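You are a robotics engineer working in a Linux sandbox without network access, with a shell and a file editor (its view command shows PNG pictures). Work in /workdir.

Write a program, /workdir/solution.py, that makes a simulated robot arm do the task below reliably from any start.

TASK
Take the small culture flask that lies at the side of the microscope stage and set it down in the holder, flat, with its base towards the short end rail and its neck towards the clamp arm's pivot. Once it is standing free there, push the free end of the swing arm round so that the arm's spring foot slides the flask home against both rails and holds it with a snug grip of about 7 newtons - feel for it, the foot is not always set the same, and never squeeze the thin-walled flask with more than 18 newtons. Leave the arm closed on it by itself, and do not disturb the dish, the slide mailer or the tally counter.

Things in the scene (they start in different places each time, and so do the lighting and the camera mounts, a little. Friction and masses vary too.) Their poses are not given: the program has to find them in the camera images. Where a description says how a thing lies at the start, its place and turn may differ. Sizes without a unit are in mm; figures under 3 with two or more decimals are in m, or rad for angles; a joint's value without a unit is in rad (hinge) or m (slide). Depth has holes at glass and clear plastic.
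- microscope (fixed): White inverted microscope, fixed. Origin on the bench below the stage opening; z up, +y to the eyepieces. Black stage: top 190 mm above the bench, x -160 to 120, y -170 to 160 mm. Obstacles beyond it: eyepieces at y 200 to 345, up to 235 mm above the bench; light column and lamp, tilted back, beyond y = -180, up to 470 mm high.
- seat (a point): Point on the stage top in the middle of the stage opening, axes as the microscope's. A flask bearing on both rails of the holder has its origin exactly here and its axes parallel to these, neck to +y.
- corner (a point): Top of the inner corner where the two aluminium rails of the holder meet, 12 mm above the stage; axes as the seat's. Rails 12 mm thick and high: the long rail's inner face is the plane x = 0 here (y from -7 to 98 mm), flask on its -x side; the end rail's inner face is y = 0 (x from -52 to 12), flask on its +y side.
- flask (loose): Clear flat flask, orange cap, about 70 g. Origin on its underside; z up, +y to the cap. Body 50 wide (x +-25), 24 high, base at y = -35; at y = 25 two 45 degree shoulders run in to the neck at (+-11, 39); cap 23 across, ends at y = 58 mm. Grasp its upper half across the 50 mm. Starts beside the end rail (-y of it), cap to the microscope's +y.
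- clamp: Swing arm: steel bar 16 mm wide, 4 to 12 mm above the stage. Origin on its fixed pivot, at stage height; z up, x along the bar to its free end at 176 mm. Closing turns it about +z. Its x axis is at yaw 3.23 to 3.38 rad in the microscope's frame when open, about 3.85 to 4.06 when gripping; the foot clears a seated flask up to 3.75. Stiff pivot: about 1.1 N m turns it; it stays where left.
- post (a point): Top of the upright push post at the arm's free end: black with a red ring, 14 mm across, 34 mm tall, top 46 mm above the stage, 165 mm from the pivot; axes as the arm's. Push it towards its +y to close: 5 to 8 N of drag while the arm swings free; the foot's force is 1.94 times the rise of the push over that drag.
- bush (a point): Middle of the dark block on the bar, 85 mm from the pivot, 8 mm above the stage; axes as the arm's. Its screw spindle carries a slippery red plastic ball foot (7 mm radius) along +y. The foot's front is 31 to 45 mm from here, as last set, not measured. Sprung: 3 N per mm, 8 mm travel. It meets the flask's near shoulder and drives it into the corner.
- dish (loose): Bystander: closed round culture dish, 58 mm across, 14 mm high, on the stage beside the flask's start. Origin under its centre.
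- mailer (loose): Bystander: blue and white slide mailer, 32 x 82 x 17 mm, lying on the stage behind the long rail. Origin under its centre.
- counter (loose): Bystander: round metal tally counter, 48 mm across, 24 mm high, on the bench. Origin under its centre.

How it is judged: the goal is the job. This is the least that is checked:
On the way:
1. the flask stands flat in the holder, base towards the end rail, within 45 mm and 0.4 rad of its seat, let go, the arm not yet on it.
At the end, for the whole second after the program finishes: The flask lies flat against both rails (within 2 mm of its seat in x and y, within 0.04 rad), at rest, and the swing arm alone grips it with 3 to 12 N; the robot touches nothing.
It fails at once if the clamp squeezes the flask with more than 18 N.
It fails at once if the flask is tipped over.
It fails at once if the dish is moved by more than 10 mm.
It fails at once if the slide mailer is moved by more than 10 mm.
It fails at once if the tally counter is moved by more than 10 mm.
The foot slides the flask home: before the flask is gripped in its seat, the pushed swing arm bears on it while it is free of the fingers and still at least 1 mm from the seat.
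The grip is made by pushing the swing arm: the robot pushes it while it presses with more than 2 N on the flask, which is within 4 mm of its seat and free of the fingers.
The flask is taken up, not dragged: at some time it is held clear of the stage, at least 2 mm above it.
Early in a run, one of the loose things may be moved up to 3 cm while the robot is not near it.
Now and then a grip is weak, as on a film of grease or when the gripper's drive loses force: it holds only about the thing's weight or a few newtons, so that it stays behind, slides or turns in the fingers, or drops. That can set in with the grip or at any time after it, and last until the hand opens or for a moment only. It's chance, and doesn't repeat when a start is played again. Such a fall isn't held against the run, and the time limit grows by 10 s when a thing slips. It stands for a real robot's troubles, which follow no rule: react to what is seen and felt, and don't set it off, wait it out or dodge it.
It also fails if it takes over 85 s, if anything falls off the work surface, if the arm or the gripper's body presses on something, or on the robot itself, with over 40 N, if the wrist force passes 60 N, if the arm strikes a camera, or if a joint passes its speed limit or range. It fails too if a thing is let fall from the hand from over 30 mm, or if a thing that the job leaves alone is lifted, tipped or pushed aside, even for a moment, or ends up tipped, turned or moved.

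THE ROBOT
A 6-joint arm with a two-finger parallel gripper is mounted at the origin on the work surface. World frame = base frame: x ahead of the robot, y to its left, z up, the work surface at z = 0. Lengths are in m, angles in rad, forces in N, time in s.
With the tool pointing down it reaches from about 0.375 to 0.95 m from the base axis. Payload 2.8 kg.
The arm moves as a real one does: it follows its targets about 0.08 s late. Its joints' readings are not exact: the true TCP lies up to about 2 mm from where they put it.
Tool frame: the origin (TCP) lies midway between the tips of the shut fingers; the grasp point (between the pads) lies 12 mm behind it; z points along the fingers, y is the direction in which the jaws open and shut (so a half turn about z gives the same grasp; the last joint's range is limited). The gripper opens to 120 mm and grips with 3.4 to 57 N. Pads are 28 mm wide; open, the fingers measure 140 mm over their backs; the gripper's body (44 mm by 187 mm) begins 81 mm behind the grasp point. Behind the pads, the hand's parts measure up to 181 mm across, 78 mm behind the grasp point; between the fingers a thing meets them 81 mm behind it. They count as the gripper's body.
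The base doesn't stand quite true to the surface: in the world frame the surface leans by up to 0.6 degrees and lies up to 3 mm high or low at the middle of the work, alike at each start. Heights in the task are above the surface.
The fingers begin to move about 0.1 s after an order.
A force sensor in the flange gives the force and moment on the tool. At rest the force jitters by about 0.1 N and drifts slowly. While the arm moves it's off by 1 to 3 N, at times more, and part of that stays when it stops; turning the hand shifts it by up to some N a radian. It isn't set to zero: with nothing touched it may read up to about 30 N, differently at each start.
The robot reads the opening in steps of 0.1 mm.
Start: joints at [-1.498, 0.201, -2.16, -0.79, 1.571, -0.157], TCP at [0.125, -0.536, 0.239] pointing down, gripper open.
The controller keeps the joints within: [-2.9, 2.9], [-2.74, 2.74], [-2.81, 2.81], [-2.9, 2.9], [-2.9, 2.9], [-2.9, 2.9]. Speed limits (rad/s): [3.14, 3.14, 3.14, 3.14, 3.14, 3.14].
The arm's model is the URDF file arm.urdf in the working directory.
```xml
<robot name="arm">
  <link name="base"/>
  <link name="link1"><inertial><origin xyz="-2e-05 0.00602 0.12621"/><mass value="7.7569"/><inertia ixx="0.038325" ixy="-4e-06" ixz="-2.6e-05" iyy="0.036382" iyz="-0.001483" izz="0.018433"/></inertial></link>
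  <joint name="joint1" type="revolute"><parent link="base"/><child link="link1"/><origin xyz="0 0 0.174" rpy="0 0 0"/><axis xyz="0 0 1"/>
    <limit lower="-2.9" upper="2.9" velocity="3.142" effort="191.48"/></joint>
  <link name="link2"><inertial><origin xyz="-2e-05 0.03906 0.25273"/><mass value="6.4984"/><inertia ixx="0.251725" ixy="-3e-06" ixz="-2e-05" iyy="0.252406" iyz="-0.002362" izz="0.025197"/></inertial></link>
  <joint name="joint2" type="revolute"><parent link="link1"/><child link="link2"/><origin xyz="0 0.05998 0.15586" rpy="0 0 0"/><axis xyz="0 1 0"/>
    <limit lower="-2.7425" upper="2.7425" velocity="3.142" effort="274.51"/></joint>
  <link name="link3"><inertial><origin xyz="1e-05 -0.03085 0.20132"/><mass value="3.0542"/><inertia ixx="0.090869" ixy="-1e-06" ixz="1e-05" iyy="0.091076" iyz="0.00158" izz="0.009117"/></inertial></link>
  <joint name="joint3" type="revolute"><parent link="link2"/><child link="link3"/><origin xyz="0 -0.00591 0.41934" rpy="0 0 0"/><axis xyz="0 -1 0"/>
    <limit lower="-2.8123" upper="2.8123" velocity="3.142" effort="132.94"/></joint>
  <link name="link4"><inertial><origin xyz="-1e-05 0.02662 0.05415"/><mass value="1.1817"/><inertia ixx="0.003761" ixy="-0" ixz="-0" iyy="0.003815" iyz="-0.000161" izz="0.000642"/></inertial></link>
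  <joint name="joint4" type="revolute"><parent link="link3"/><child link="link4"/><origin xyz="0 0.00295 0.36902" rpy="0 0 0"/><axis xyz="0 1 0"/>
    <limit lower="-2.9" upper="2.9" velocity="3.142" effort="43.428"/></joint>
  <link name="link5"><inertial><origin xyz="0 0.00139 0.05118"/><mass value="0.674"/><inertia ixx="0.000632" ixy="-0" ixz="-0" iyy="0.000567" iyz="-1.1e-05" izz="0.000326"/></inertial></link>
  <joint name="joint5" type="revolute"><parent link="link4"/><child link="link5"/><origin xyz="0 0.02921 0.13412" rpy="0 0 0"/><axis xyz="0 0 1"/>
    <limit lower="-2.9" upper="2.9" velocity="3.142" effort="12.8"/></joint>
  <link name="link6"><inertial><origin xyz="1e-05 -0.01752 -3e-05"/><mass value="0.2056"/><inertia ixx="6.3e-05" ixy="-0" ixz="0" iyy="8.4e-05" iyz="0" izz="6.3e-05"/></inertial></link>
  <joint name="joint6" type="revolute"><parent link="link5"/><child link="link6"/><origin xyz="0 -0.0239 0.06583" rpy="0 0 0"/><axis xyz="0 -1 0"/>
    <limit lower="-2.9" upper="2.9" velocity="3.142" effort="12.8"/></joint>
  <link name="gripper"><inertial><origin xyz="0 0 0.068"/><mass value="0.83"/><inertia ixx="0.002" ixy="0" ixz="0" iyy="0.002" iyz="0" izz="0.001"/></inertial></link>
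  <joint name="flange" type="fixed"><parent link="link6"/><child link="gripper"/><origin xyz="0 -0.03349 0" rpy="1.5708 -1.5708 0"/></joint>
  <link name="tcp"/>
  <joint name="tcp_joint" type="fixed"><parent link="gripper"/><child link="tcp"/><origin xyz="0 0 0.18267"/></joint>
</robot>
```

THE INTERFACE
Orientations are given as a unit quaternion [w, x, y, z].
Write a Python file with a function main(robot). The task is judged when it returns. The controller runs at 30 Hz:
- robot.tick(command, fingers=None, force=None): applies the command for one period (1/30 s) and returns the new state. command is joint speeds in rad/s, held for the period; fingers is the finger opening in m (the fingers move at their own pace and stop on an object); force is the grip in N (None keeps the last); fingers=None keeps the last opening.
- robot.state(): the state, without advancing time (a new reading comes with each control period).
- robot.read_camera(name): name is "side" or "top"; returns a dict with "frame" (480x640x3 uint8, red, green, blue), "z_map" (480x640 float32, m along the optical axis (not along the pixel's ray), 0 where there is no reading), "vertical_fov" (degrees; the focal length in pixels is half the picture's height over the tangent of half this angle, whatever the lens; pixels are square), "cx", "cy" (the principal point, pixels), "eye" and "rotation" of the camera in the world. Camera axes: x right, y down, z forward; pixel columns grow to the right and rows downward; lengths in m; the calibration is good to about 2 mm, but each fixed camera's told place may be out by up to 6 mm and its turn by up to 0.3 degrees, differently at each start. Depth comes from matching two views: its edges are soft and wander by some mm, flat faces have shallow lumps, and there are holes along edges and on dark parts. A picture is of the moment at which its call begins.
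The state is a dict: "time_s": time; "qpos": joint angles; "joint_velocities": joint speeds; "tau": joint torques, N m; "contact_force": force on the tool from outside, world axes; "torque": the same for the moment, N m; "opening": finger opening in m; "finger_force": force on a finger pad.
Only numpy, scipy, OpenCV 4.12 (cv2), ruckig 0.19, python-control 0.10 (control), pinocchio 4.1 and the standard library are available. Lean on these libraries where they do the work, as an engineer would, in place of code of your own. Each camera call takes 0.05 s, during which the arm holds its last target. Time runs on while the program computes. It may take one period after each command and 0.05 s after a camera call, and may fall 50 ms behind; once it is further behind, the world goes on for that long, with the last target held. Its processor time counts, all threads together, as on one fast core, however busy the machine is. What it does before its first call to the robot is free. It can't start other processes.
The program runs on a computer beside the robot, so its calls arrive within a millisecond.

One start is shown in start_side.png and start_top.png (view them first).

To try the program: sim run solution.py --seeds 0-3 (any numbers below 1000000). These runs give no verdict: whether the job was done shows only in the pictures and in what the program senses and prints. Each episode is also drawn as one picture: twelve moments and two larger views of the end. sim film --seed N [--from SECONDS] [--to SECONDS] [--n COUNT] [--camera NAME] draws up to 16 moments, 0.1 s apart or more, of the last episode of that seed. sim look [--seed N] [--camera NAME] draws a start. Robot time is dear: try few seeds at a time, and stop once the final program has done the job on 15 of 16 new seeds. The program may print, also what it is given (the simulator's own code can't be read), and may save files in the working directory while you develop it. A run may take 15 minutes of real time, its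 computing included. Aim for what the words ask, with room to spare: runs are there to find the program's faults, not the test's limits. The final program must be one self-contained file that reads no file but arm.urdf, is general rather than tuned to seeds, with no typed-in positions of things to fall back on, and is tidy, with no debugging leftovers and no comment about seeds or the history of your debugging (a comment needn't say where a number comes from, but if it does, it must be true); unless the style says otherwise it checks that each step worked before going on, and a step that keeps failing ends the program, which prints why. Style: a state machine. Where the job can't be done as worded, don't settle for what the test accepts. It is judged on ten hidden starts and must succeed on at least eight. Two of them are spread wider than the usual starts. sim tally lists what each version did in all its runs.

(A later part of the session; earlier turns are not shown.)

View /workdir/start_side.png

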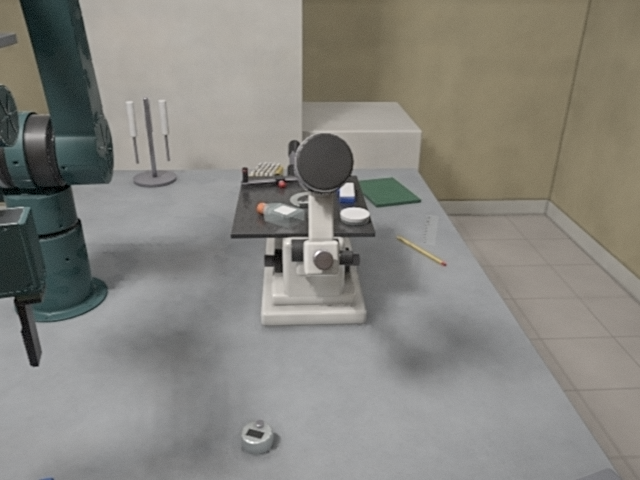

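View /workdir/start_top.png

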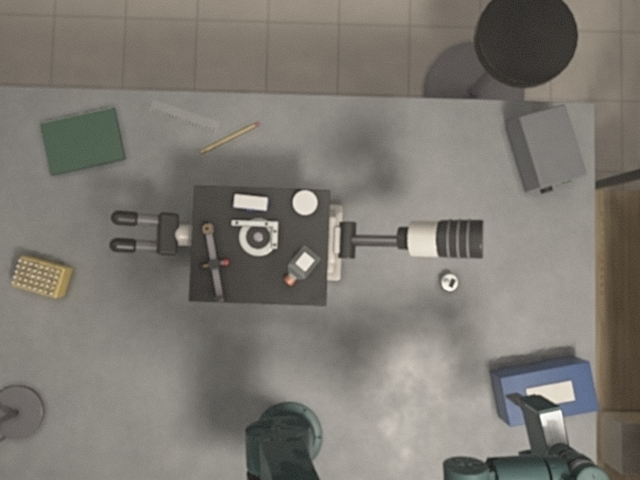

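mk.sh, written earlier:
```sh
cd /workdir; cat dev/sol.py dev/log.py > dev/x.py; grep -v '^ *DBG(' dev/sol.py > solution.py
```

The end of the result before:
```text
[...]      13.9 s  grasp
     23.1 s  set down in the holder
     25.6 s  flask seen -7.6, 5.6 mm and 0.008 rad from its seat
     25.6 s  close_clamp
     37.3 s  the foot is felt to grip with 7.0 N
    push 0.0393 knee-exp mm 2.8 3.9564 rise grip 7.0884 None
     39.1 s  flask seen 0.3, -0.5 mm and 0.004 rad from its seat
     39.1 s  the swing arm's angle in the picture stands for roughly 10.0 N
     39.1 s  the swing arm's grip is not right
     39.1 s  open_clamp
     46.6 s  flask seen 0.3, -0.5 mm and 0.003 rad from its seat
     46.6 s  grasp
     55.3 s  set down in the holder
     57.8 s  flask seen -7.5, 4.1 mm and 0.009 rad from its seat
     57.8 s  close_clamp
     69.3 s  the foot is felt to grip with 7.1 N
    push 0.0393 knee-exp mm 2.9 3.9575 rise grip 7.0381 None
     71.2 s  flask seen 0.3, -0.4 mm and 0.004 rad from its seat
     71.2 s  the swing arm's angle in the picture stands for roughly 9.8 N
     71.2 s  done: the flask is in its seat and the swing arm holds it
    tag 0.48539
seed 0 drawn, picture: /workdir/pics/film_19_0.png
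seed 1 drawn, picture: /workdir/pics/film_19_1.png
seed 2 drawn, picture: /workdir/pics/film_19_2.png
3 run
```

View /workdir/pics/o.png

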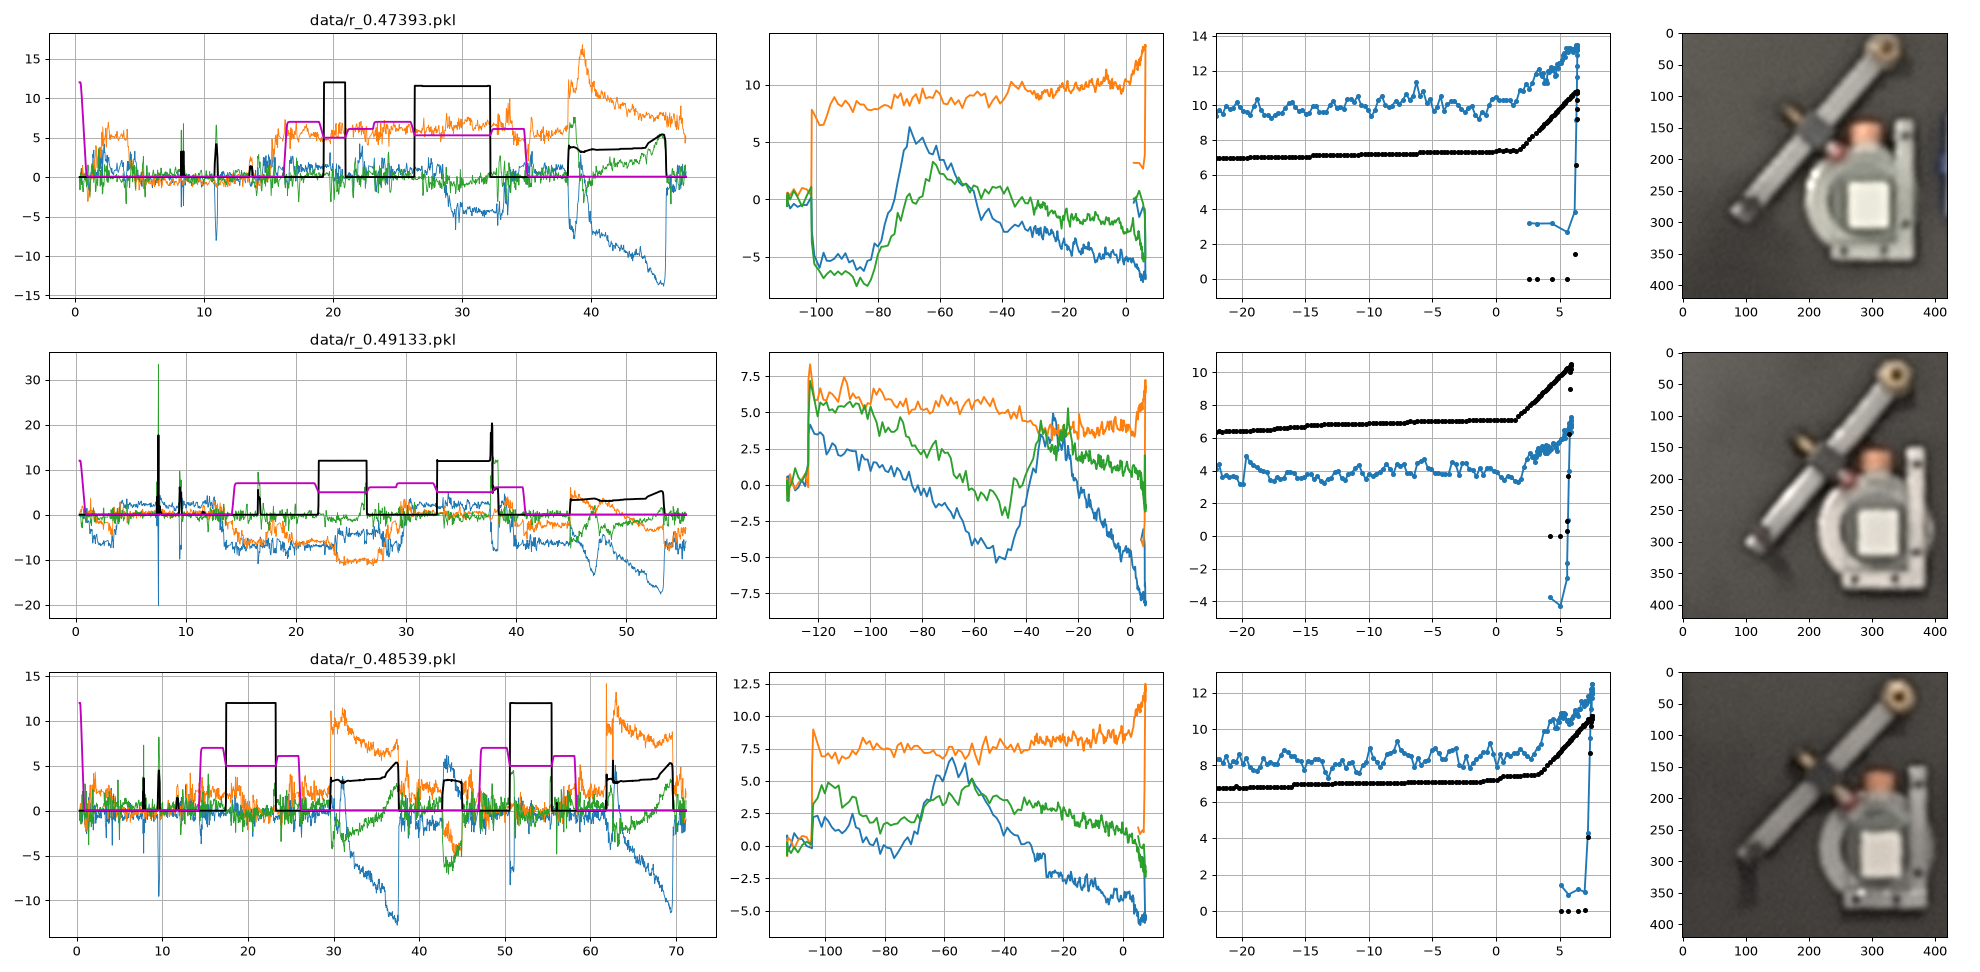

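```bash
cd /workdir; python3 - <<'E'
s=open('dev/sol.py').read()
def R(a,b,n=1):
    global s
    assert s.count(a)==n,(a,s.count(a)); s=s.replace(a,b)
R("70 * MM, 61 * MM","70 * MM, 66 * MM")
R('''def move_z(self, z):
        self.move([*self.target[:2], z, self.target[3]])''','''def move_z(self, z, **limits):
        self.move([*self.target[:2], z, self.target[3]], **limits)''')
R('''        arm.move_z(TRAVEL_HEIGHT)
''','''        if arm.target[2] < FLASK_HEIGHT:
            arm.move_z(HOVER_HEIGHT, speed=0.04, accel=0.2)    # a brisk start would swerve sideways
        arm.move_z(TRAVEL_HEIGHT)
''')
R("self.grasp_height = arm.position()[2]","self.grasp_height = arm.target[2]")
R("self.grasp_height - 0.7 * MM","self.grasp_height - 0.5 * MM",2)
R("8 * MM, 0.008)","8 * MM, 0.006)")
R('''            if turn(free - arm.force(), -reached)[1] > 16.0 or remaining < -16 * MM:
''','''            recent.append(2 * arm.state["finger_force"])    # shut fingers read half the push
            if min(recent) > 13.0 or turn(free - arm.force(), -reached)[1] > 20.0 or remaining < -16 * MM:
''')
R('''pushes.append(2 * arm.state["finger_force"])    # it reads half the push on shut fingers''',"pushes.append(recent[-1])")
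R("        angles, pushes, speed, self.grip = [], [], 0.0, 0.0\n","        angles, pushes, recent = [], [], deque(maxlen=3)\n        speed = self.grip = 0.0\n")
R("import Counter","import Counter, deque")
R("abs(seen_grip - CLAMP_FORCE) > 5.0","seen_grip < 1.5")
open('dev/sol.py','w').write(s)
E
sh dev/mk.sh; sed -n '1,60p;290,$p' solution.py; sim run solution.py --seeds 100-103 | grep -vE ' s  (locate|survey|carry|set_down|inspect|close_clamp|grasp)$'
```

```text
"""Put the culture flask into the microscope's holder and close the swing arm on it.

The top camera finds everything relative to the stage. The fingertips then touch the stage
and both rails, which ties the stage to the robot's own coordinates and so removes the
camera's mounting error. The grip of the clamp is set by feel. See Job for the states.

Units are m, rad, N and s. A "pose" is (x, y, yaw) in the microscope's frame, and heights
in that frame are counted from the stage top.
"""
from collections import Counter, deque

import cv2
import numpy as np
import pinocchio as pin
from ruckig import InputParameter, Ruckig, Trajectory
from scipy import ndimage
from scipy.optimize import least_squares
from scipy.spatial.transform import Rotation

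cv2.setNumThreads(1)

MM = 1e-3
DT = 1 / 30

# Shapes of the things, each in its own frame. Boxes are (x0, x1, y0, y1).
STAGE_HEIGHT = 190 * MM
STAGE = np.array([-160, 120, -170, 160]) * MM
LONG_RAIL = np.array([25, 37, -47, 63]) * MM
END_RAIL = np.array([-27, 37, -47, -35]) * MM
RAIL_HEIGHT = 12 * MM
RING_RADII = (28 * MM, 46 * MM)
FLASK_BODY = np.array([[-25, -35], [25, -35], [25, 25], [11, 39], [-11, 39], [-25, 25]]) * MM
FLASK_LABEL = np.array([-15, 15, -22, 12]) * MM
FLASK_CAP = np.array([-11.5, 11.5, 44, 58]) * MM
FLASK_WIDTH = 50 * MM
FLASK_HEIGHT = 24 * MM
BAR_PARTS = np.array([[16, 74, -8, 8], [96, 152, -8, 8]]) * MM
BAR_HEIGHT = 12 * MM
HUB_RADIUS, HUB_HEIGHT = 12 * MM, 22 * MM
BUSH_ARM, POST_ARM = 85 * MM, 165 * MM
POST_RADIUS = 7 * MM
OPEN_YAW, SHUT_YAW = 3.23, 4.06
FOOT_RADIUS, FOOT_HEIGHT = 7 * MM, 8 * MM
FOOT_STIFFNESS = 3 / MM
FINGER_THICKNESS, FINGER_WIDTH = 10 * MM, 28 * MM

# How the job is done.
CLAMP_FORCE = 7.0
FINGER_FORCE = 12.0
OPEN_WIDTH, RELEASE_WIDTH = 70 * MM, 66 * MM
TRAVEL_HEIGHT = 70 * MM          # fingertips clear of the post and the eyepieces
HOVER_HEIGHT = 32 * MM           # fingertips just clear of the flask
GRASP_HEIGHT = 15 * MM           # fingertips on the flask's upper half, above the rails
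PUSH_HEIGHT = 24 * MM            # fingertips beside the post, above the bar
LIFT = 19 * MM                   # the carried flask clears the rails, the dish and the foot
LANE_X = -88 * MM                # the flask can be turned here without passing over a rail
SET_DOWN = np.array([-7, 4]) * MM    # short of the seat, along the way that the foot travels
MAX_TRIES = 5
LATEST_RESTART = 50.0            # after this, reopening the clamp would overrun the time limit

    on_stage = (x > STAGE[0]) & (x < STAGE[1]) & (y > STAGE[2]) & (y < STAGE[3])
    grey = view.plan(view.grey, stage, BAR_HEIGHT)
    grey = (grey - np.median(grey[on_stage])) * on_stage
    heights = (view.cloud()[..., 2] * (view.depth > 0)).astype(np.float32)
    heights = view.plan(heights, stage, BAR_HEIGHT)
    heights = np.clip((heights - np.median(heights[on_stage])) / HUB_HEIGHT, 0, 1) * on_stage
    pose, score = match_shape([(grey, bright), (heights, raised)],
                              OPEN_YAW + np.arange(-0.2, 0.45, 0.025))
    if score < 0.35:
        raise StepFailed("the swing arm was not recognised")
    return fit_bar(view, stage, pose)


def track_clamp(view, stage, clamp):
    """The swing arm's present pose about its known pivot."""
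    yaws = np.arange(OPEN_YAW - 0.2, SHUT_YAW + 0.2, 0.005)
    sides = np.vstack([outline(corners(part), BAR_HEIGHT, 2 * MM, (0, 2)) for part in BAR_PARTS])

    def shade(offset):
        points = sides[:, :3] + offset * sides[:, 3:]
        turned = [to_parent([*clamp[:2], yaw], points) for yaw in yaws]
        return view.sample(view.grey, to_parent(stage, turned)).mean(axis=1)

    yaw = yaws[np.argmax(shade(-3 * MM) - shade(3 * MM))]
    x, y = to_parent(fit_bar(view, stage, np.array([*clamp[:2], yaw])), [BUSH_ARM, 0]) - clamp[:2]
    return np.array([*clamp[:2], np.arctan2(y, x) % (2 * np.pi)])


def fit_bar(view, stage, pose):
    edges = np.vstack([outline(corners(BAR_PARTS[0]), BAR_HEIGHT, 2 * MM, (0, 1, 2)),
                       outline(corners(BAR_PARTS[1]), BAR_HEIGHT, 2 * MM, (0, 2, 3))])
    return fit_edges(view, stage, pose, [(view.grey, edges, 1)])


def find_foot(view, stage, clamp):
    """Distance from the bar's axis to the front of the red ball foot."""
    y, x = np.mgrid[14:54:0.5, -12:12.1:0.5] * MM
    points = to_parent(clamp, np.dstack([x + BUSH_ARM, y, np.full(x.shape, FOOT_HEIGHT)]))
    red = view.sample(view.colour[..., 0] - view.colour[..., 1], to_parent(stage, points))
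    if red.max() - np.median(red) < 0.04:
        raise StepFailed("the swing arm's red foot was not seen")
    weight = np.clip(red - (red.max() + np.median(red)) / 2, 0, None)
    return np.average(y, weights=weight) + FOOT_RADIUS


# ---------------------------------------------------------------- motion

class Arm:
    """Moves the downward hand in the microscope's frame.

    A hand place is (x, y, z, yaw) of the TCP; yaw is the direction in which the jaws open.
    """

    JOINT_SPEED = 2.6
    WRIST_RANGE = 2.6
    INNER_REACH = 0.41

    def __init__(self, robot, model):
        self.robot = robot
        self.model, self.data = model, model.createData()
        self.tcp = model.getFrameId("tcp")
        self.state = robot.state()
        self.joints = np.array(self.state["qpos"], float)
        self.frame = np.zeros(4)
        tool = self.tool(self.joints)
        self.target = np.array([*tool.translation, np.arctan2(tool.rotation[1, 1], tool.rotation[0, 1])])

    def set_frame(self, frame):
        world = to_parent(self.frame, self.target[:3])
        self.target = np.array([*to_local(frame, world), self.target[3] + self.frame[2] - frame[2]])
        self.frame = np.array(frame)

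    def tool(self, joints):
        pin.framesForwardKinematics(self.model, self.data, joints)
        return self.data.oMf[self.tcp].copy()

    def position(self):
        return to_local(self.frame, self.tool(np.asarray(self.state["qpos"])).translation)

    def force(self):
        return turn(self.state["contact_force"], -self.frame[2])

    def solve(self, place):
        yaw = place[3] + self.frame[2]
        c, s = np.cos(yaw), np.sin(yaw)
        goal = pin.SE3(np.array([[-s, c, 0], [c, s, 0], [0, 0, -1]]), to_parent(self.frame, place[:3]))
        joints = self.joints.copy()
        for _ in range(10):
            error = pin.log6(self.tool(joints).actInv(goal)).vector
            if np.linalg.norm(error) < 1e-7:
                if np.all(np.abs(joints) < self.model.upperPositionLimit - 0.02):
                    return joints
                break
            jacobian = pin.computeFrameJacobian(self.model, self.data, joints, self.tcp)
            joints += np.linalg.solve(jacobian, error)
        raise StepFailed(f"the hand cannot reach {np.round(place, 3)}")

    def step(self, place, fingers=None, grip=None):
        """One control period towards a nearby place."""
        speeds = (self.solve(place) - self.joints) / DT
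        speeds /= max(1, np.abs(speeds).max() / self.JOINT_SPEED)
        self.state = self.robot.tick(speeds, fingers, grip)
        self.joints += speeds * DT
        self.target = np.array(place, float)

    def hold(self, seconds):
        """Stand still; returns the mean force over the second half of the time."""
        forces = []
        for _ in range(round(seconds / DT)):
            self.step(self.target)
            forces.append(self.force())
        return np.mean(forces[len(forces) // 2:], axis=0)

    def move(self, place, speed=0.45, accel=1.4, until=None):
        """Go straight to a place. Returns True if until() ended the move early."""
        start, change = self.target.copy(), np.asarray(place, float) - self.target
        length, angle = max(np.linalg.norm(change[:3]), 0.1 * MM), max(abs(change[3]), 1e-3)
        request, profile = InputParameter(1), Trajectory(1)
        request.current_position, request.target_position = [0.0], [1.0]
        request.max_velocity = [min(speed / length, 1.6 / angle)]
        request.max_acceleration = [min(accel / length, 5.0 / angle)]
        request.max_jerk = [10 * request.max_acceleration[0]]
        Ruckig(1).calculate(request, profile)
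        for t in np.arange(DT, profile.duration + DT, DT):
            self.step(start + change * profile.at_time(min(t, profile.duration))[0][0])
            if until and until():
                return True
        return False

    def move_z(self, z, **limits):
        self.move([*self.target[:2], z, self.target[3]], **limits)

    def resync(self):
        """Cancel the standing offset between the controller's joint targets and the readings."""
        self.hold(0.5)
        self.joints = np.array(self.state["qpos"], float)

    def feel(self, change, speed):
        """Move until the fingers or the wrist feel something. Returns where the TCP was, or None."""
        change = np.asarray(change, float)
        direction = change / np.linalg.norm(change)
        free = self.hold(0.3)
        pad = self.state["finger_force"]

        def touching():
            return self.state["finger_force"] > pad + 0.5 or (free - self.force()) @ direction > 5.0

        if not self.move(self.target + [*change, 0], speed, 0.2, until=touching):
            return None
        touch = self.position()
        lead = (self.target[:3] - touch) @ direction
        self.step(self.target - [*(direction * lead), 0])
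        return touch

    def lower(self, z, speed):
        return self.feel([0, 0, z - self.target[2]], speed)

    def set_fingers(self, opening):
        """Run the fingers gently to an opening, or onto what lies between them."""
        start = self.state["opening"]
        for width in np.linspace(start, opening, 2 + int(abs(opening - start) / (0.06 * DT))):
            self.step(self.target, width, FINGER_FORCE)
        self.hold(0.25)

    def jaw_yaw(self, point, yaw, sweep=0.0):
        """The nearest half turn of a yaw from which the last joint can go on by `sweep`."""
        x, y = to_parent(self.frame[:3], point[:2])
        middle = np.arctan2(y, x) - np.pi / 2 - self.frame[2]
        options = [o for o in yaw + np.pi * np.arange(-4, 4)
                   if max(abs(o - middle), abs(o + sweep - middle)) < self.WRIST_RANGE]
        if not options:
            raise StepFailed("the wrist cannot turn far enough")
        return min(options, key=lambda option: abs(option - self.target[3]))


# ---------------------------------------------------------------- the clamp's mechanics

def seating_angle(clamp, foot):
    """The swing arm's yaw at which its foot just touches the shoulder of a seated flask."""
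    normal = np.array([-1, 1]) / np.sqrt(2)
    ball = np.array([BUSH_ARM, foot - FOOT_RADIUS])
    distance = (FLASK_BODY[5] - clamp[:2]) @ normal + FOOT_RADIUS
    return 0.75 * np.pi + np.arccos(distance / np.linalg.norm(ball)) - np.arctan2(ball[1], ball[0])


def foot_force(angle):
    """The foot's force when the arm has turned by `angle` since the flask was seated."""
    return FOOT_STIFFNESS * BUSH_ARM * np.maximum(angle, 0)


def felt_seating_angle(angles, pushes, candidates):
    """Where the push leaves its steady drag and starts to climb at the spring's rate."""
    rise = foot_force(np.asarray(angles) - candidates[:, None]) * BUSH_ARM / POST_ARM
    return candidates[np.argmin(np.var(np.asarray(pushes) - rise, axis=1))]


def ready_to_clamp(flask):
    """Is the flask off the rails and short of its seat, with its shoulder in the foot's path?"""
    body = to_parent(flask, FLASK_BODY)
    off_rails = body[:, 0].max() < LONG_RAIL[0] + 0.5 * MM and body[:, 1].min() > END_RAIL[3] - 0.5 * MM
    along, across = turn(body[5] - FLASK_BODY[5], 0.44)    # the foot arrives on a heading of -0.44
    return (off_rails and abs(flask[2]) < 0.15 and np.linalg.norm(flask[:2]) > 2.5 * MM
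            and abs(along) < 15 * MM and abs(across) < 5.5 * MM)


# ---------------------------------------------------------------- the state machine

class Job:
    """Each state does one step, checks it and returns the next state, or None at the end.

    survey -> touch_holder -> locate -> grasp -> carry -> set_down -> locate -> close_clamp -> inspect
    A missed, slipped or badly placed flask leads back to locate, and a failed inspection
    through open_clamp back to grasp.
    """

    def __init__(self, robot, model):
        self.robot = robot
        self.arm = Arm(robot, model)
        self.stage = self.flask = self.clamp = self.foot = None
        self.grasp_height = self.holder_yaw = self.grip = None

    def run(self):
        state, visits = self.survey, Counter()
        while state:
            name = state.__name__
            visits[name] += 1
            if visits[name] > MAX_TRIES and state != self.locate:
                raise StepFailed(f"'{name}' was tried {MAX_TRIES} times without success")
            self.say(name)
            state = state()

    def say(self, text):
        print(f"{self.arm.state['time_s']:5.1f} s  {text}")

    # ---- states

    def survey(self):
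        view = self.look()
        self.stage = find_stage(view)
        self.clamp = find_clamp(view, self.stage)
        self.foot = find_foot(view, self.stage, self.clamp)
        self.arm.set_frame([*self.stage[:3], STAGE_HEIGHT])
        self.arm.step(self.arm.target, 0.0, FINGER_FORCE)
        self.step_aside()
        self.arm.resync()
        return self.touch_holder

    def touch_holder(self):
        """Touch the stage and the inner faces of both rails with the shut fingers."""
        arm = self.arm
        self.look_at_flask()
        shape = to_parent(self.flask, np.vstack([FLASK_BODY, corners(FLASK_CAP)]))
        spots = np.array([[-3, -3], [-3, 15], [-3, 35], [-3, 50]]) * MM
        spot = max(spots, key=lambda s: min(np.linalg.norm(shape - s, axis=1).min(), 35 * MM))
        arm.move([*spot, TRAVEL_HEIGHT, arm.jaw_yaw(spot, 0.0)])
        arm.move_z(HOVER_HEIGHT)
        if arm.lower(9 * MM, 0.03) is not None or not self.touch_off(2, 0.0, 8 * MM, 0.006):
            return self.touch_holder
        arm.move_z(RAIL_HEIGHT / 2)
        against_long_rail = LONG_RAIL[0] - FINGER_THICKNESS
        if not self.touch_off(0, against_long_rail, 18 * MM, 0.012):
            return self.touch_holder
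        arm.move([against_long_rail - 5 * MM, spots[0, 1], *arm.target[2:]], speed=0.06)
        if not self.touch_off(1, END_RAIL[3] + FINGER_WIDTH / 2, 18 * MM, 0.014):
            return self.touch_holder
        arm.move(arm.target + [0, 4 * MM, 0, 0])
        return self.locate

    def locate(self):
        view = self.look_at_flask()
        if self.grasp_height is None or not ready_to_clamp(self.flask):
            return self.grasp
        self.clamp = track_clamp(view, self.stage, self.clamp)
        return self.close_clamp

    def grasp(self):
        arm = self.arm
        yaw = arm.jaw_yaw(self.flask, self.flask[2], -self.flask[2])
        self.holder_yaw = yaw - self.flask[2]
        arm.step(arm.target, OPEN_WIDTH)
        arm.move([*self.flask[:2], TRAVEL_HEIGHT, yaw])
        arm.move_z(HOVER_HEIGHT)
        touch = arm.lower(GRASP_HEIGHT, 0.02)
        if touch is not None:
            if touch[2] > GRASP_HEIGHT + 3 * MM:
                self.say("the fingers met something on the way down")
                return self.locate
            arm.move_z(touch[2] + 1.5 * MM)
        arm.set_fingers(FLASK_WIDTH - 10 * MM)
        if not self.holding():
            return self.let_go("the fingers did not close across the flask")
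        self.grasp_height = arm.target[2]
        return self.carry

    def carry(self):
        """Carry it low and round the end rail, so that it lands flat on the stage if it drops."""
        arm = self.arm
        z, yaw = self.grasp_height + LIFT, arm.target[3]
        for place in ([*self.flask[:2], z, yaw],
                      [LANE_X, min(self.flask[1], SET_DOWN[1]), z, yaw],
                      [LANE_X, SET_DOWN[1], z, self.holder_yaw],
                      [*SET_DOWN, z, self.holder_yaw]):
            if arm.move(place, 0.2, 0.6, until=lambda: not self.holding()):
                return self.let_go("the flask slipped out of the grasp")
        return self.set_down

    def set_down(self):
        touch = self.arm.lower(self.grasp_height - 0.5 * MM, 0.014)
        if touch is not None and touch[2] > self.grasp_height + 8 * MM and self.holding():
            return self.put_aside
        return self.let_go("set down in the holder")

    def put_aside(self):
        """The flask has shifted in the fingers and may be on a rail: put it on the open stage."""
        arm = self.arm
        arm.move_z(self.grasp_height + LIFT)
        arm.move([LANE_X, SET_DOWN[1], *arm.target[2:]], 0.2, 0.6)
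        arm.lower(self.grasp_height - 0.5 * MM, 0.014)
        return self.let_go("put down for a fresh grasp")

    def close_clamp(self):
        """Push the post round with the back of a finger until the spring's force is felt.

        The camera only says where to slow down; the rise of the push says where to stop.
        """
        arm = self.arm
        angle, place_at = self.stand_by_post(+1)
        if place_at is None:
            return self.locate
        expected = seating_angle(self.clamp, self.foot)
        candidates = expected + np.arange(-17, 17, 0.1) * MM / POST_ARM
        free = arm.hold(0.3)
        angles, pushes, recent = [], [], deque(maxlen=3)
        speed = self.grip = 0.0
        while self.grip < CLAMP_FORCE:
            remaining = (expected - angle) * POST_ARM
            wanted = 0.035 if remaining > 30 * MM else 0.008 if self.grip < 2.0 else 0.003
            speed += np.clip(wanted - speed, -0.1 * DT, 0.1 * DT)
            angle += speed * DT / POST_ARM
            arm.step(place_at(angle))
            reached = self.pushed_angle()
            recent.append(2 * arm.state["finger_force"])    # shut fingers read half the push
            if min(recent) > 13.0 or turn(free - arm.force(), -reached)[1] > 20.0 or remaining < -16 * MM:
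                self.say("the swing arm is blocked, or its foot has missed the flask")
                break
            if remaining < 20 * MM:
                angles.append(reached)
                pushes.append(recent[-1])
                self.grip = foot_force(reached - felt_seating_angle(angles, pushes, candidates))
        arm.hold(0.1)
        self.say(f"the foot is felt to grip with {self.grip:.1f} N")
        arm.move(place_at(angle - 10 * MM / POST_ARM), speed=0.04)
        return self.inspect

    def inspect(self):
        """With the hand away, is the flask home, and has the swing arm stayed closed on it?"""
        view = self.look_at_flask()
        self.clamp = track_clamp(view, self.stage, self.clamp)
        seen_grip = foot_force(self.clamp[2] - seating_angle(self.clamp, self.foot))
        self.say(f"the swing arm's angle in the picture stands for roughly {seen_grip:.1f} N")
        if np.abs(self.flask[:2]).max() > 2 * MM or abs(self.flask[2]) > 0.04:
            fault = "the flask is not against both rails"
        elif abs(self.grip - CLAMP_FORCE) > 2.5 or seen_grip < 1.5:
            fault = "the swing arm's grip is not right"
        else:
            self.say("done: the flask is in its seat and the swing arm holds it")
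            return None
        if self.arm.state["time_s"] > LATEST_RESTART:
            raise StepFailed(f"{fault}, and there is no time to start again")
        self.say(fault)
        return self.open_clamp

    def open_clamp(self):
        start, place_at = self.stand_by_post(-1)
        if place_at is None:
            return self.inspect
        end = OPEN_YAW + 0.1
        for share in (1 - np.cos(np.linspace(0, np.pi, round(2.5 / DT)))) / 2:
            self.arm.step(place_at(start + share * (end - start)))
        self.arm.move(place_at(end + 10 * MM / POST_ARM), speed=0.04)
        self.clamp = track_clamp(self.look_at_flask(), self.stage, self.clamp)
        return self.grasp if self.clamp[2] < end + 0.1 else self.open_clamp

    # ---- parts of the states

    def look(self):
        return View([self.robot.read_camera("top") for _ in range(3)])

    def step_aside(self):
        """Take the hand out of the camera's view of the stage."""
        arm = self.arm
        spot = np.array([STAGE[0] - 90 * MM, 0.0])
        while np.linalg.norm(to_parent(arm.frame[:3], spot)) < arm.INNER_REACH:
            spot[1] -= 10 * MM
        if arm.target[2] < FLASK_HEIGHT:
            arm.move_z(HOVER_HEIGHT, speed=0.04, accel=0.2)    # a brisk start would swerve sideways
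        arm.move_z(TRAVEL_HEIGHT)
        arm.move([*spot, TRAVEL_HEIGHT, -np.pi / 2])

    def look_at_flask(self):
        self.step_aside()
        for _ in range(MAX_TRIES):
            view = self.look()
            self.flask = find_flask(view, self.stage)
            if self.flask is not None:
                x, y, yaw = self.flask
                self.say(f"flask seen {x / MM:.1f}, {y / MM:.1f} mm and {yaw:.3f} rad from its seat")
                return view
        raise StepFailed("no flask is seen lying flat on the stage")

    def touch_off(self, axis, nominal, tolerance, speed):
        """Feel along an axis for a face due at `nominal`, and shift the frame to agree with it."""
        arm = self.arm
        unit = np.eye(3)[axis]
        distance = nominal - arm.target[axis]
        touch = arm.feel(unit * (distance + np.sign(distance) * (tolerance + 2 * MM)), speed)
        if touch is None or abs(touch[axis] - nominal) > tolerance:
            self.say("the holder was not felt where it was seen")
            return False
        shift = turn(unit * (touch[axis] - nominal), arm.frame[2])
        arm.set_frame(arm.frame + [shift[0], shift[1], 0, shift[2]])
        return True

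    def holding(self):
        return abs(self.arm.state["opening"] - FLASK_WIDTH) < 4 * MM

    def let_go(self, reason):
        self.say(reason)
        self.arm.set_fingers(max(RELEASE_WIDTH, self.arm.state["opening"] + 8 * MM))
        return self.locate

    def stand_by_post(self, sense):
        """Lower the shut fingers beside the post, to close (+1) or open (-1) the arm.

        Returns the arm yaw that the hand stands at, and the hand's place as a function of
        that yaw; the function is None if the way down was blocked.
        """
        arm, pivot = self.arm, self.clamp[:2]
        offset = [POST_ARM, -sense * (POST_RADIUS + FINGER_THICKNESS)]
        start = self.clamp[2] - sense * 7 * MM / POST_ARM
        yaw = arm.jaw_yaw(to_parent(self.clamp, offset), start + np.pi / 2, sense * 0.9)

        def place_at(angle):
            return np.array([*(pivot + turn(offset, angle)), PUSH_HEIGHT, yaw + angle - start])

        arm.step(arm.target, 0.0)
        arm.move([*place_at(start)[:2], TRAVEL_HEIGHT, yaw])
        if arm.lower(PUSH_HEIGHT, 0.035) is not None:
            self.say("the way down beside the post is blocked")
            return start, None
        return start, place_at

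    def pushed_angle(self):
        """The swing arm's yaw, from where the finger that is closing it stands."""
        x, y = self.arm.position()[:2] - self.clamp[:2]
        return np.arctan2(y, x) % (2 * np.pi) + np.arcsin((POST_RADIUS + FINGER_THICKNESS) / np.hypot(x, y))


def main(robot):
    model = pin.buildModelFromUrdf("arm.urdf")
    try:
        Job(robot, model).run()
    except StepFailed as failure:
        print(f"Stopped, job not done: {failure}")
seed 100: ran (41.45 s, 0.47 s of it while the program computed)
  peaks (forces smoothed over 0.04 s; joint_speed as a share of its limit): {'wrist_N': 21.48, 'joint_speed': 0.72}
  printed:
      2.5 s  touch_holder
      2.7 s  flask seen -20.7, -131.6 mm and -1.646 rad from its seat
     14.5 s  flask seen -20.7, -131.6 mm and -1.645 rad from its seat
     23.9 s  set down in the holder
     27.2 s  flask seen -6.4, 5.3 mm and 0.015 rad from its seat
     38.0 s  the foot is felt to grip with 7.1 N
     39.9 s  flask seen 0.8, -0.2 mm and 0.015 rad from its seat
     39.9 s  the swing arm's angle in the picture stands for roughly 8.4 N
     39.9 s  done: the flask is in its seat and the swing arm holds it
seed 101: ran (42.56 s, 0.47 s of it while the program computed)
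  peaks (forces smoothed over 0.04 s; joint_speed as a share of its limit): {'wrist_N': 12.35, 'joint_speed': 0.61}
  printed:
      3.2 s  touch_holder
      3.4 s  flask seen -71.0, -106.2 mm and 0.931 rad from its seat
     16.0 s  flask seen -71.0, -106.2 mm and 0.930 rad from its seat
     24.5 s  set down in the holder
     27.8 s  flask seen -6.3, 5.5 mm and 0.018 rad from its seat
     39.2 s  the foot is felt to grip with 7.0 N
     41.0 s  flask seen 0.5, 0.6 mm and 0.010 rad from its seat
     41.0 s  the swing arm's angle in the picture stands for roughly 8.2 N
     41.0 s  done: the flask is in its seat and the swing arm holds it
seed 102: ran (42.04 s, 0.49 s of it while the program computed)
  peaks (forces smoothed over 0.04 s; joint_speed as a share of its limit): {'wrist_N': 14.33, 'joint_speed': 0.69}
  printed:
      2.6 s  touch_holder
      2.8 s  flask seen -56.8, -113.8 mm and 0.783 rad from its seat
     15.3 s  flask seen -56.7, -113.8 mm and 0.782 rad from its seat
     24.0 s  set down in the holder
     27.3 s  flask seen -5.4, 5.7 mm and 0.009 rad from its seat
     38.6 s  the foot is felt to grip with 7.0 N
     40.5 s  flask seen 0.7, 0.8 mm and -0.009 rad from its seat
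     40.5 s  the swing arm's angle in the picture stands for roughly 11.0 N
     40.5 s  done: the flask is in its seat and the swing arm holds it
seed 103: ran (43.23 s, 0.48 s of it while the program computed)
  peaks (forces smoothed over 0.04 s; joint_speed as a share of its limit): {'wrist_N': 13.8, 'joint_speed': 0.68}
  printed:
      2.6 s  touch_holder
      2.8 s  flask seen -56.8, -122.1 mm and -1.339 rad from its seat
     15.9 s  flask seen -56.8, -122.1 mm and -1.337 rad from its seat
     24.7 s  set down in the holder
     28.0 s  flask seen -5.9, 4.6 mm and 0.003 rad from its seat
     39.8 s  the foot is felt to grip with 7.1 N
     41.7 s  flask seen 0.8, -0.1 mm and 0.002 rad from its seat
     41.7 s  the swing arm's angle in the picture stands for roughly 8.9 N
     41.7 s  done: the flask is in its seat and the swing arm holds it
seed 100 drawn, picture: /workdir/pics/film_23_100.png
seed 101 drawn, picture: /workdir/pics/film_23_101.png
seed 102 drawn, picture: /workdir/pics/film_23_102.png
seed 103 drawn, picture: /workdir/pics/film_23_103.png
4 run
```

View /workdir/pics/film_23_102.png

```bash
cd /workdir; sim run solution.py --seeds 104-109 | grep -vE ' s  (locate|survey|carry|set_down|inspect|close_clamp|grasp)$'
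```

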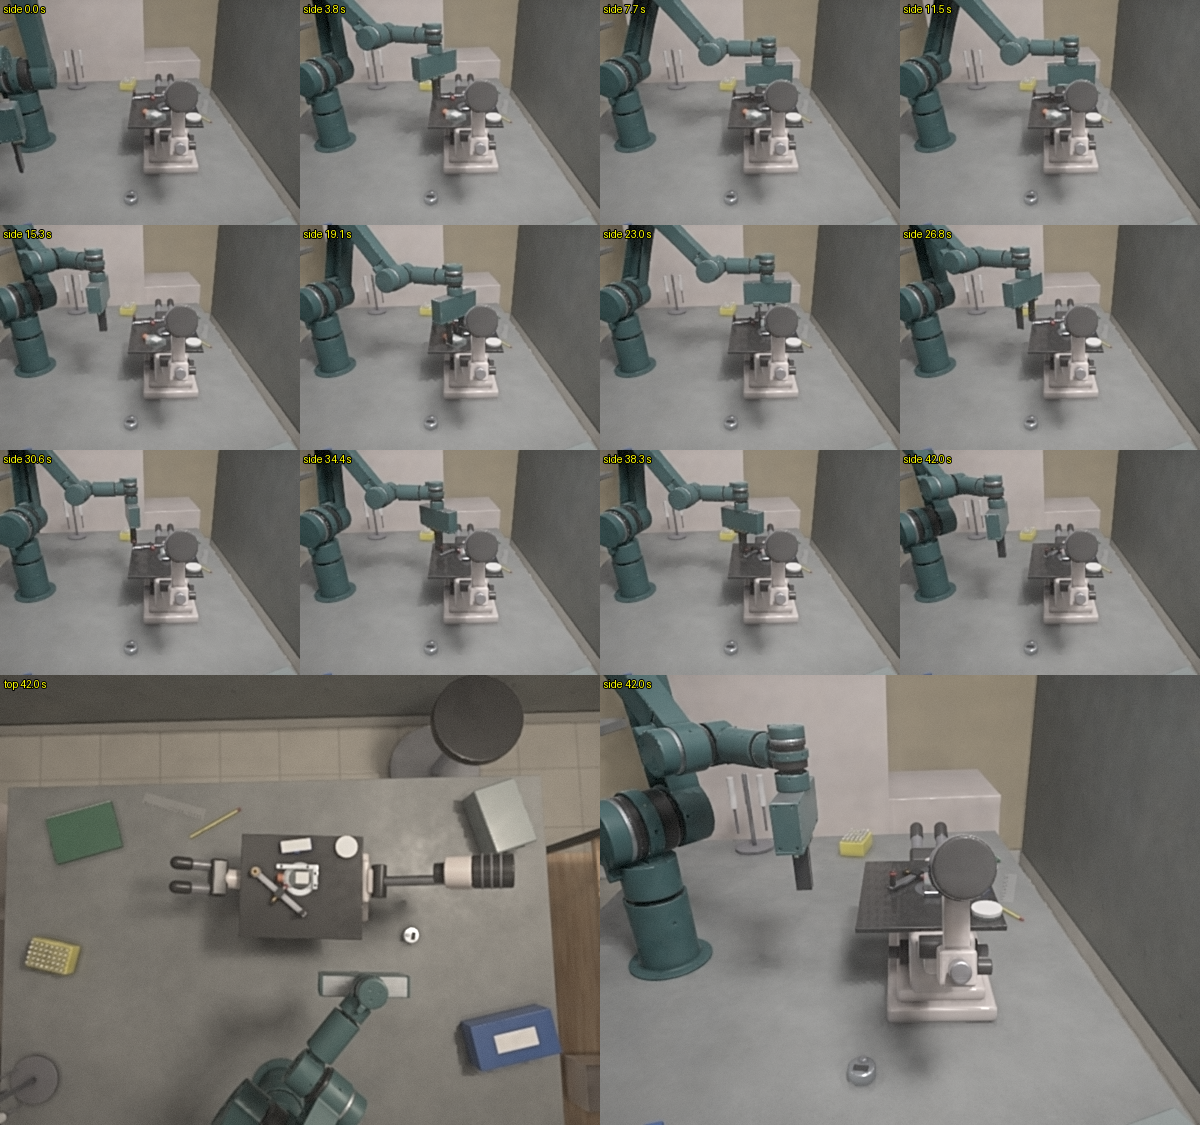

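```text
seed 104: ran (43.48 s, 0.42 s of it while the program computed)
  peaks (forces smoothed over 0.04 s; joint_speed as a share of its limit): {'wrist_N': 12.26, 'joint_speed': 0.7}
  printed:
      2.6 s  touch_holder
      2.8 s  flask seen -36.2, -112.7 mm and 1.539 rad from its seat
     15.9 s  flask seen -36.2, -112.7 mm and 1.539 rad from its seat
     25.1 s  set down in the holder
     28.4 s  flask seen -5.7, 6.7 mm and 0.018 rad from its seat
     40.1 s  the foot is felt to grip with 7.1 N
     41.9 s  flask seen 0.5, 0.1 mm and 0.005 rad from its seat
     41.9 s  the swing arm's angle in the picture stands for roughly 10.0 N
     41.9 s  done: the flask is in its seat and the swing arm holds it
seed 105: ran (42.23 s, 0.42 s of it while the program computed)
  peaks (forces smoothed over 0.04 s; joint_speed as a share of its limit): {'wrist_N': 12.34, 'joint_speed': 0.51}
  printed:
      3.2 s  touch_holder
      3.4 s  flask seen -79.7, -125.0 mm and -1.465 rad from its seat
     15.9 s  flask seen -79.7, -125.0 mm and -1.459 rad from its seat
     24.6 s  set down in the holder
     27.9 s  flask seen -6.9, 5.9 mm and -0.015 rad from its seat
     38.9 s  the foot is felt to grip with 7.1 N
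     40.7 s  flask seen -0.4, 0.1 mm and 0.003 rad from its seat
     40.7 s  the swing arm's angle in the picture stands for roughly 6.7 N
     40.7 s  done: the flask is in its seat and the swing arm holds it
seed 106: ran (42.67 s, 0.48 s of it while the program computed)
  peaks (forces smoothed over 0.04 s; joint_speed as a share of its limit): {'wrist_N': 18.41, 'joint_speed': 0.8}
  printed:
      2.5 s  touch_holder
      2.7 s  flask seen -95.2, -21.2 mm and 0.807 rad from its seat
     14.8 s  flask seen -95.2, -21.2 mm and 0.813 rad from its seat
     23.4 s  set down in the holder
     26.7 s  flask seen -6.6, 3.6 mm and 0.007 rad from its seat
     39.1 s  the foot is felt to grip with 7.0 N
     41.1 s  flask seen 0.6, 0.1 mm and 0.004 rad from its seat
     41.1 s  the swing arm's angle in the picture stands for roughly 8.7 N
     41.1 s  done: the flask is in its seat and the swing arm holds it
seed 107: ran (42.07 s, 0.52 s of it while the program computed)
  peaks (forces smoothed over 0.04 s; joint_speed as a share of its limit): {'wrist_N': 20.86, 'joint_speed': 0.78}
  printed:
      2.6 s  touch_holder
      2.8 s  flask seen -87.6, -82.5 mm and 1.897 rad from its seat
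     14.7 s  flask seen -87.5, -82.5 mm and 1.900 rad from its seat
     23.5 s  set down in the holder
     26.8 s  flask seen -6.5, 7.5 mm and 0.018 rad from its seat
     38.5 s  the foot is felt to grip with 7.1 N
     40.5 s  flask seen 0.7, 0.4 mm and 0.015 rad from its seat
     40.5 s  the swing arm's angle in the picture stands for roughly 9.2 N
     40.5 s  done: the flask is in its seat and the swing arm holds it
seed 108: ran (42.03 s, 0.44 s of it while the program computed)
  peaks (forces smoothed over 0.04 s; joint_speed as a share of its limit): {'wrist_N': 14.96, 'joint_speed': 0.66}
  printed:
      2.7 s  touch_holder
      2.9 s  flask seen -82.7, -121.3 mm and 1.434 rad from its seat
     15.2 s  flask seen -82.7, -121.3 mm and 1.437 rad from its seat
     23.8 s  set down in the holder
     27.1 s  flask seen -6.5, 5.4 mm and 0.004 rad from its seat
     38.7 s  the foot is felt to grip with 7.1 N
     40.5 s  flask seen -0.2, 0.1 mm and -0.004 rad from its seat
     40.5 s  the swing arm's angle in the picture stands for roughly 8.9 N
     40.5 s  done: the flask is in its seat and the swing arm holds it
seed 109: ran (43.23 s, 0.48 s of it while the program computed)
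  peaks (forces smoothed over 0.04 s; joint_speed as a share of its limit): {'wrist_N': 11.64, 'joint_speed': 0.58}
  printed:
      3.0 s  touch_holder
      3.2 s  flask seen -22.6, -124.8 mm and 1.583 rad from its seat
     15.5 s  flask seen -22.7, -124.8 mm and 1.579 rad from its seat
     24.8 s  set down in the holder
     28.1 s  flask seen -5.6, 7.1 mm and 0.017 rad from its seat
     39.8 s  the foot is felt to grip with 7.1 N
     41.7 s  flask seen 0.7, 0.2 mm and 0.014 rad from its seat
     41.7 s  the swing arm's angle in the picture stands for roughly 12.1 N
     41.7 s  done: the flask is in its seat and the swing arm holds it
seed 104 drawn, picture: /workdir/pics/film_29_104.png
seed 105 drawn, picture: /workdir/pics/film_29_105.png
seed 106 drawn, picture: /workdir/pics/film_29_106.png
seed 107 drawn, picture: /workdir/pics/film_29_107.png
seed 108 drawn, picture: /workdir/pics/film_29_108.png
seed 109 drawn, picture: /workdir/pics/film_29_109.png
6 run
```

```bash
cd /workdir; sim run dev/x.py --seeds 109 | grep -E 'push|roughly'; python3 dev/pl1.py 1; sim run solution.py --seeds 110-115 | grep -vE ' s  (locate|survey|carry|set_down|inspect|close_clamp|grasp)$'; sim tally
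```

View /workdir/pics/o.png

```text
    push 0.0338 knee-exp mm 3.1 4.023 rise grip 6.6715 None
     41.6 s  the swing arm's angle in the picture stands for roughly 10.6 N
seed 110: ran (42.6 s, 0.42 s of it while the program computed)
  peaks (forces smoothed over 0.04 s; joint_speed as a share of its limit): {'wrist_N': 11.26, 'joint_speed': 0.61}
  printed:
      2.9 s  touch_holder
      3.1 s  flask seen -43.9, -102.1 mm and 0.942 rad from its seat
     16.5 s  flask seen -43.8, -102.1 mm and 0.942 rad from its seat
     25.3 s  set down in the holder
     28.5 s  flask seen -6.4, 5.9 mm and 0.001 rad from its seat
     39.3 s  the foot is felt to grip with 7.1 N
     41.1 s  flask seen 0.2, -0.6 mm and 0.003 rad from its seat
     41.1 s  the swing arm's angle in the picture stands for roughly 7.3 N
     41.1 s  done: the flask is in its seat and the swing arm holds it
seed 111: ran (42.15 s, 0.4 s of it while the program computed)
  peaks (forces smoothed over 0.04 s; joint_speed as a share of its limit): {'wrist_N': 14.45, 'joint_speed': 0.65}
  printed:
      2.6 s  touch_holder
      2.8 s  flask seen -82.4, -67.4 mm and -2.680 rad from its seat
     14.8 s  flask seen -82.4, -67.4 mm and -2.682 rad from its seat
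     24.5 s  set down in the holder
     27.8 s  flask seen -5.2, 7.1 mm and 0.013 rad from its seat
     38.8 s  the foot is felt to grip with 7.0 N
     40.6 s  flask seen 0.7, -0.3 mm and 0.006 rad from its seat
     40.6 s  the swing arm's angle in the picture stands for roughly 12.6 N
     40.6 s  done: the flask is in its seat and the swing arm holds it
seed 112: ran (43.61 s, 0.46 s of it while the program computed)
  peaks (forces smoothed over 0.04 s; joint_speed as a share of its limit): {'wrist_N': 17.27, 'joint_speed': 0.83}
  printed:
      2.4 s  touch_holder
      2.6 s  flask seen -86.8, -104.5 mm and 1.310 rad from its seat
     15.4 s  flask seen -86.8, -104.4 mm and 1.312 rad from its seat
     24.2 s  set down in the holder
     27.4 s  flask seen -7.2, 4.6 mm and -0.008 rad from its seat
     39.8 s  the foot is felt to grip with 7.0 N
     42.1 s  flask seen 0.2, 0.0 mm and -0.019 rad from its seat
     42.1 s  the swing arm's angle in the picture stands for roughly 6.5 N
     42.1 s  done: the flask is in its seat and the swing arm holds it
seed 113: ran (49.4 s, 0.47 s of it while the program computed)
  peaks (forces smoothed over 0.04 s; joint_speed as a share of its limit): {'wrist_N': 12.78, 'joint_speed': 0.79}
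  printed:
      2.6 s  touch_holder
      2.8 s  flask seen -38.8, -110.5 mm and 1.323 rad from its seat
     15.0 s  flask seen -38.8, -110.6 mm and 1.329 rad from its seat
     19.4 s  the flask slipped out of the grasp
     21.6 s  flask seen -42.1, -107.3 mm and 1.332 rad from its seat
     30.6 s  set down in the holder
     33.9 s  flask seen -5.9, 6.3 mm and 0.014 rad from its seat
     45.8 s  the foot is felt to grip with 7.1 N
     47.9 s  flask seen 0.7, 0.6 mm and 0.016 rad from its seat
     47.9 s  the swing arm's angle in the picture stands for roughly 7.7 N
     47.9 s  done: the flask is in its seat and the swing arm holds it
seed 114: ran (42.21 s, 0.42 s of it while the program computed)
  peaks (forces smoothed over 0.04 s; joint_speed as a share of its limit): {'wrist_N': 19.55, 'joint_speed': 0.73}
  printed:
      2.5 s  touch_holder
      2.7 s  flask seen -22.4, -115.3 mm and 1.580 rad from its seat
     15.0 s  flask seen -22.5, -115.3 mm and 1.581 rad from its seat
     24.4 s  set down in the holder
     27.6 s  flask seen -6.7, 6.2 mm and -0.004 rad from its seat
     38.8 s  the foot is felt to grip with 7.1 N
     40.7 s  flask seen 0.3, -0.2 mm and -0.002 rad from its seat
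     40.7 s  the swing arm's angle in the picture stands for roughly 9.1 N
     40.7 s  done: the flask is in its seat and the swing arm holds it
seed 115: ran (42.45 s, 0.43 s of it while the program computed)
  peaks (forces smoothed over 0.04 s; joint_speed as a share of its limit): {'wrist_N': 15.4, 'joint_speed': 0.64}
  printed:
      2.7 s  touch_holder
      2.9 s  flask seen -44.3, -114.4 mm and 1.136 rad from its seat
     15.6 s  flask seen -44.3, -114.4 mm and 1.136 rad from its seat
     24.4 s  set down in the holder
     27.7 s  flask seen -6.2, 5.2 mm and 0.002 rad from its seat
     39.1 s  the foot is felt to grip with 7.0 N
     40.9 s  flask seen 0.1, -0.1 mm and -0.004 rad from its seat
     40.9 s  the swing arm's angle in the picture stands for roughly 8.8 N
     40.9 s  done: the flask is in its seat and the swing arm holds it
seed 110 drawn, picture: /workdir/pics/film_36_110.png
seed 111 drawn, picture: /workdir/pics/film_36_111.png
seed 112 drawn, picture: /workdir/pics/film_36_112.png
seed 113 drawn, picture: /workdir/pics/film_36_113.png
seed 114 drawn, picture: /workdir/pics/film_36_114.png
seed 115 drawn, picture: /workdir/pics/film_36_115.png
6 run
version 1, dev/cap.py: 8 runs, on seeds 0-7; peak wrist force 0 N, highest fall 0 mm, largest shift of a thing to be left alone 0 mm
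version 2, dev/x.py: 1 runs, on seeds 5; peak wrist force 9 N, highest fall 0 mm, largest shift of a thing to be left alone 0 mm
version 3, dev/x.py: 1 runs, on seeds 5; peak wrist force 12 N, highest fall 0 mm, largest shift of a thing to be left alone 0 mm
version 4, dev/x.py: 2 runs, on seeds 2-3; peak wrist force 15 N, highest fall 0 mm, largest shift of a thing to be left alone 0 mm
version 5, dev/x.py: 4 runs, on seeds 4-7; peak wrist force 16 N, highest fall 0 mm, largest shift of a thing to be left alone 0 mm
version 6, dev/y.py: 3 runs, on seeds 0-2; peak wrist force 16 N, highest fall 3 mm, largest shift of a thing to be left alone 0 mm
version 7, solution.py as it stands: 16 runs, on seeds 100-115; peak wrist force 22 N, highest fall 0 mm, largest shift of a thing to be left alone 0 mm
version 8, dev/x.py: 1 runs, on seeds 109; peak wrist force 12 N, highest fall 0 mm, largest shift of a thing to be left alone 0 mm
```

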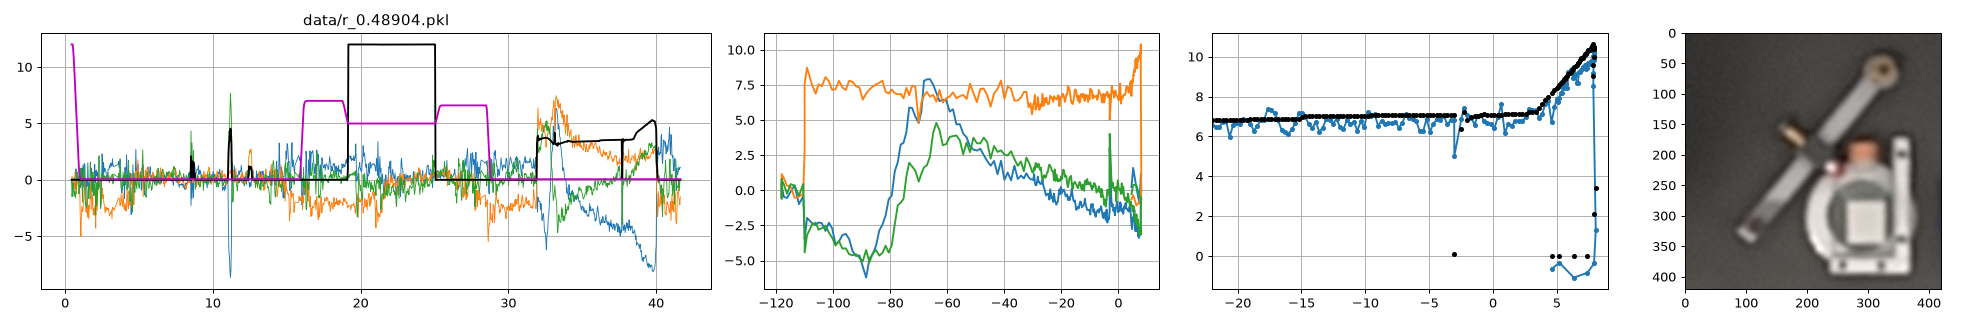

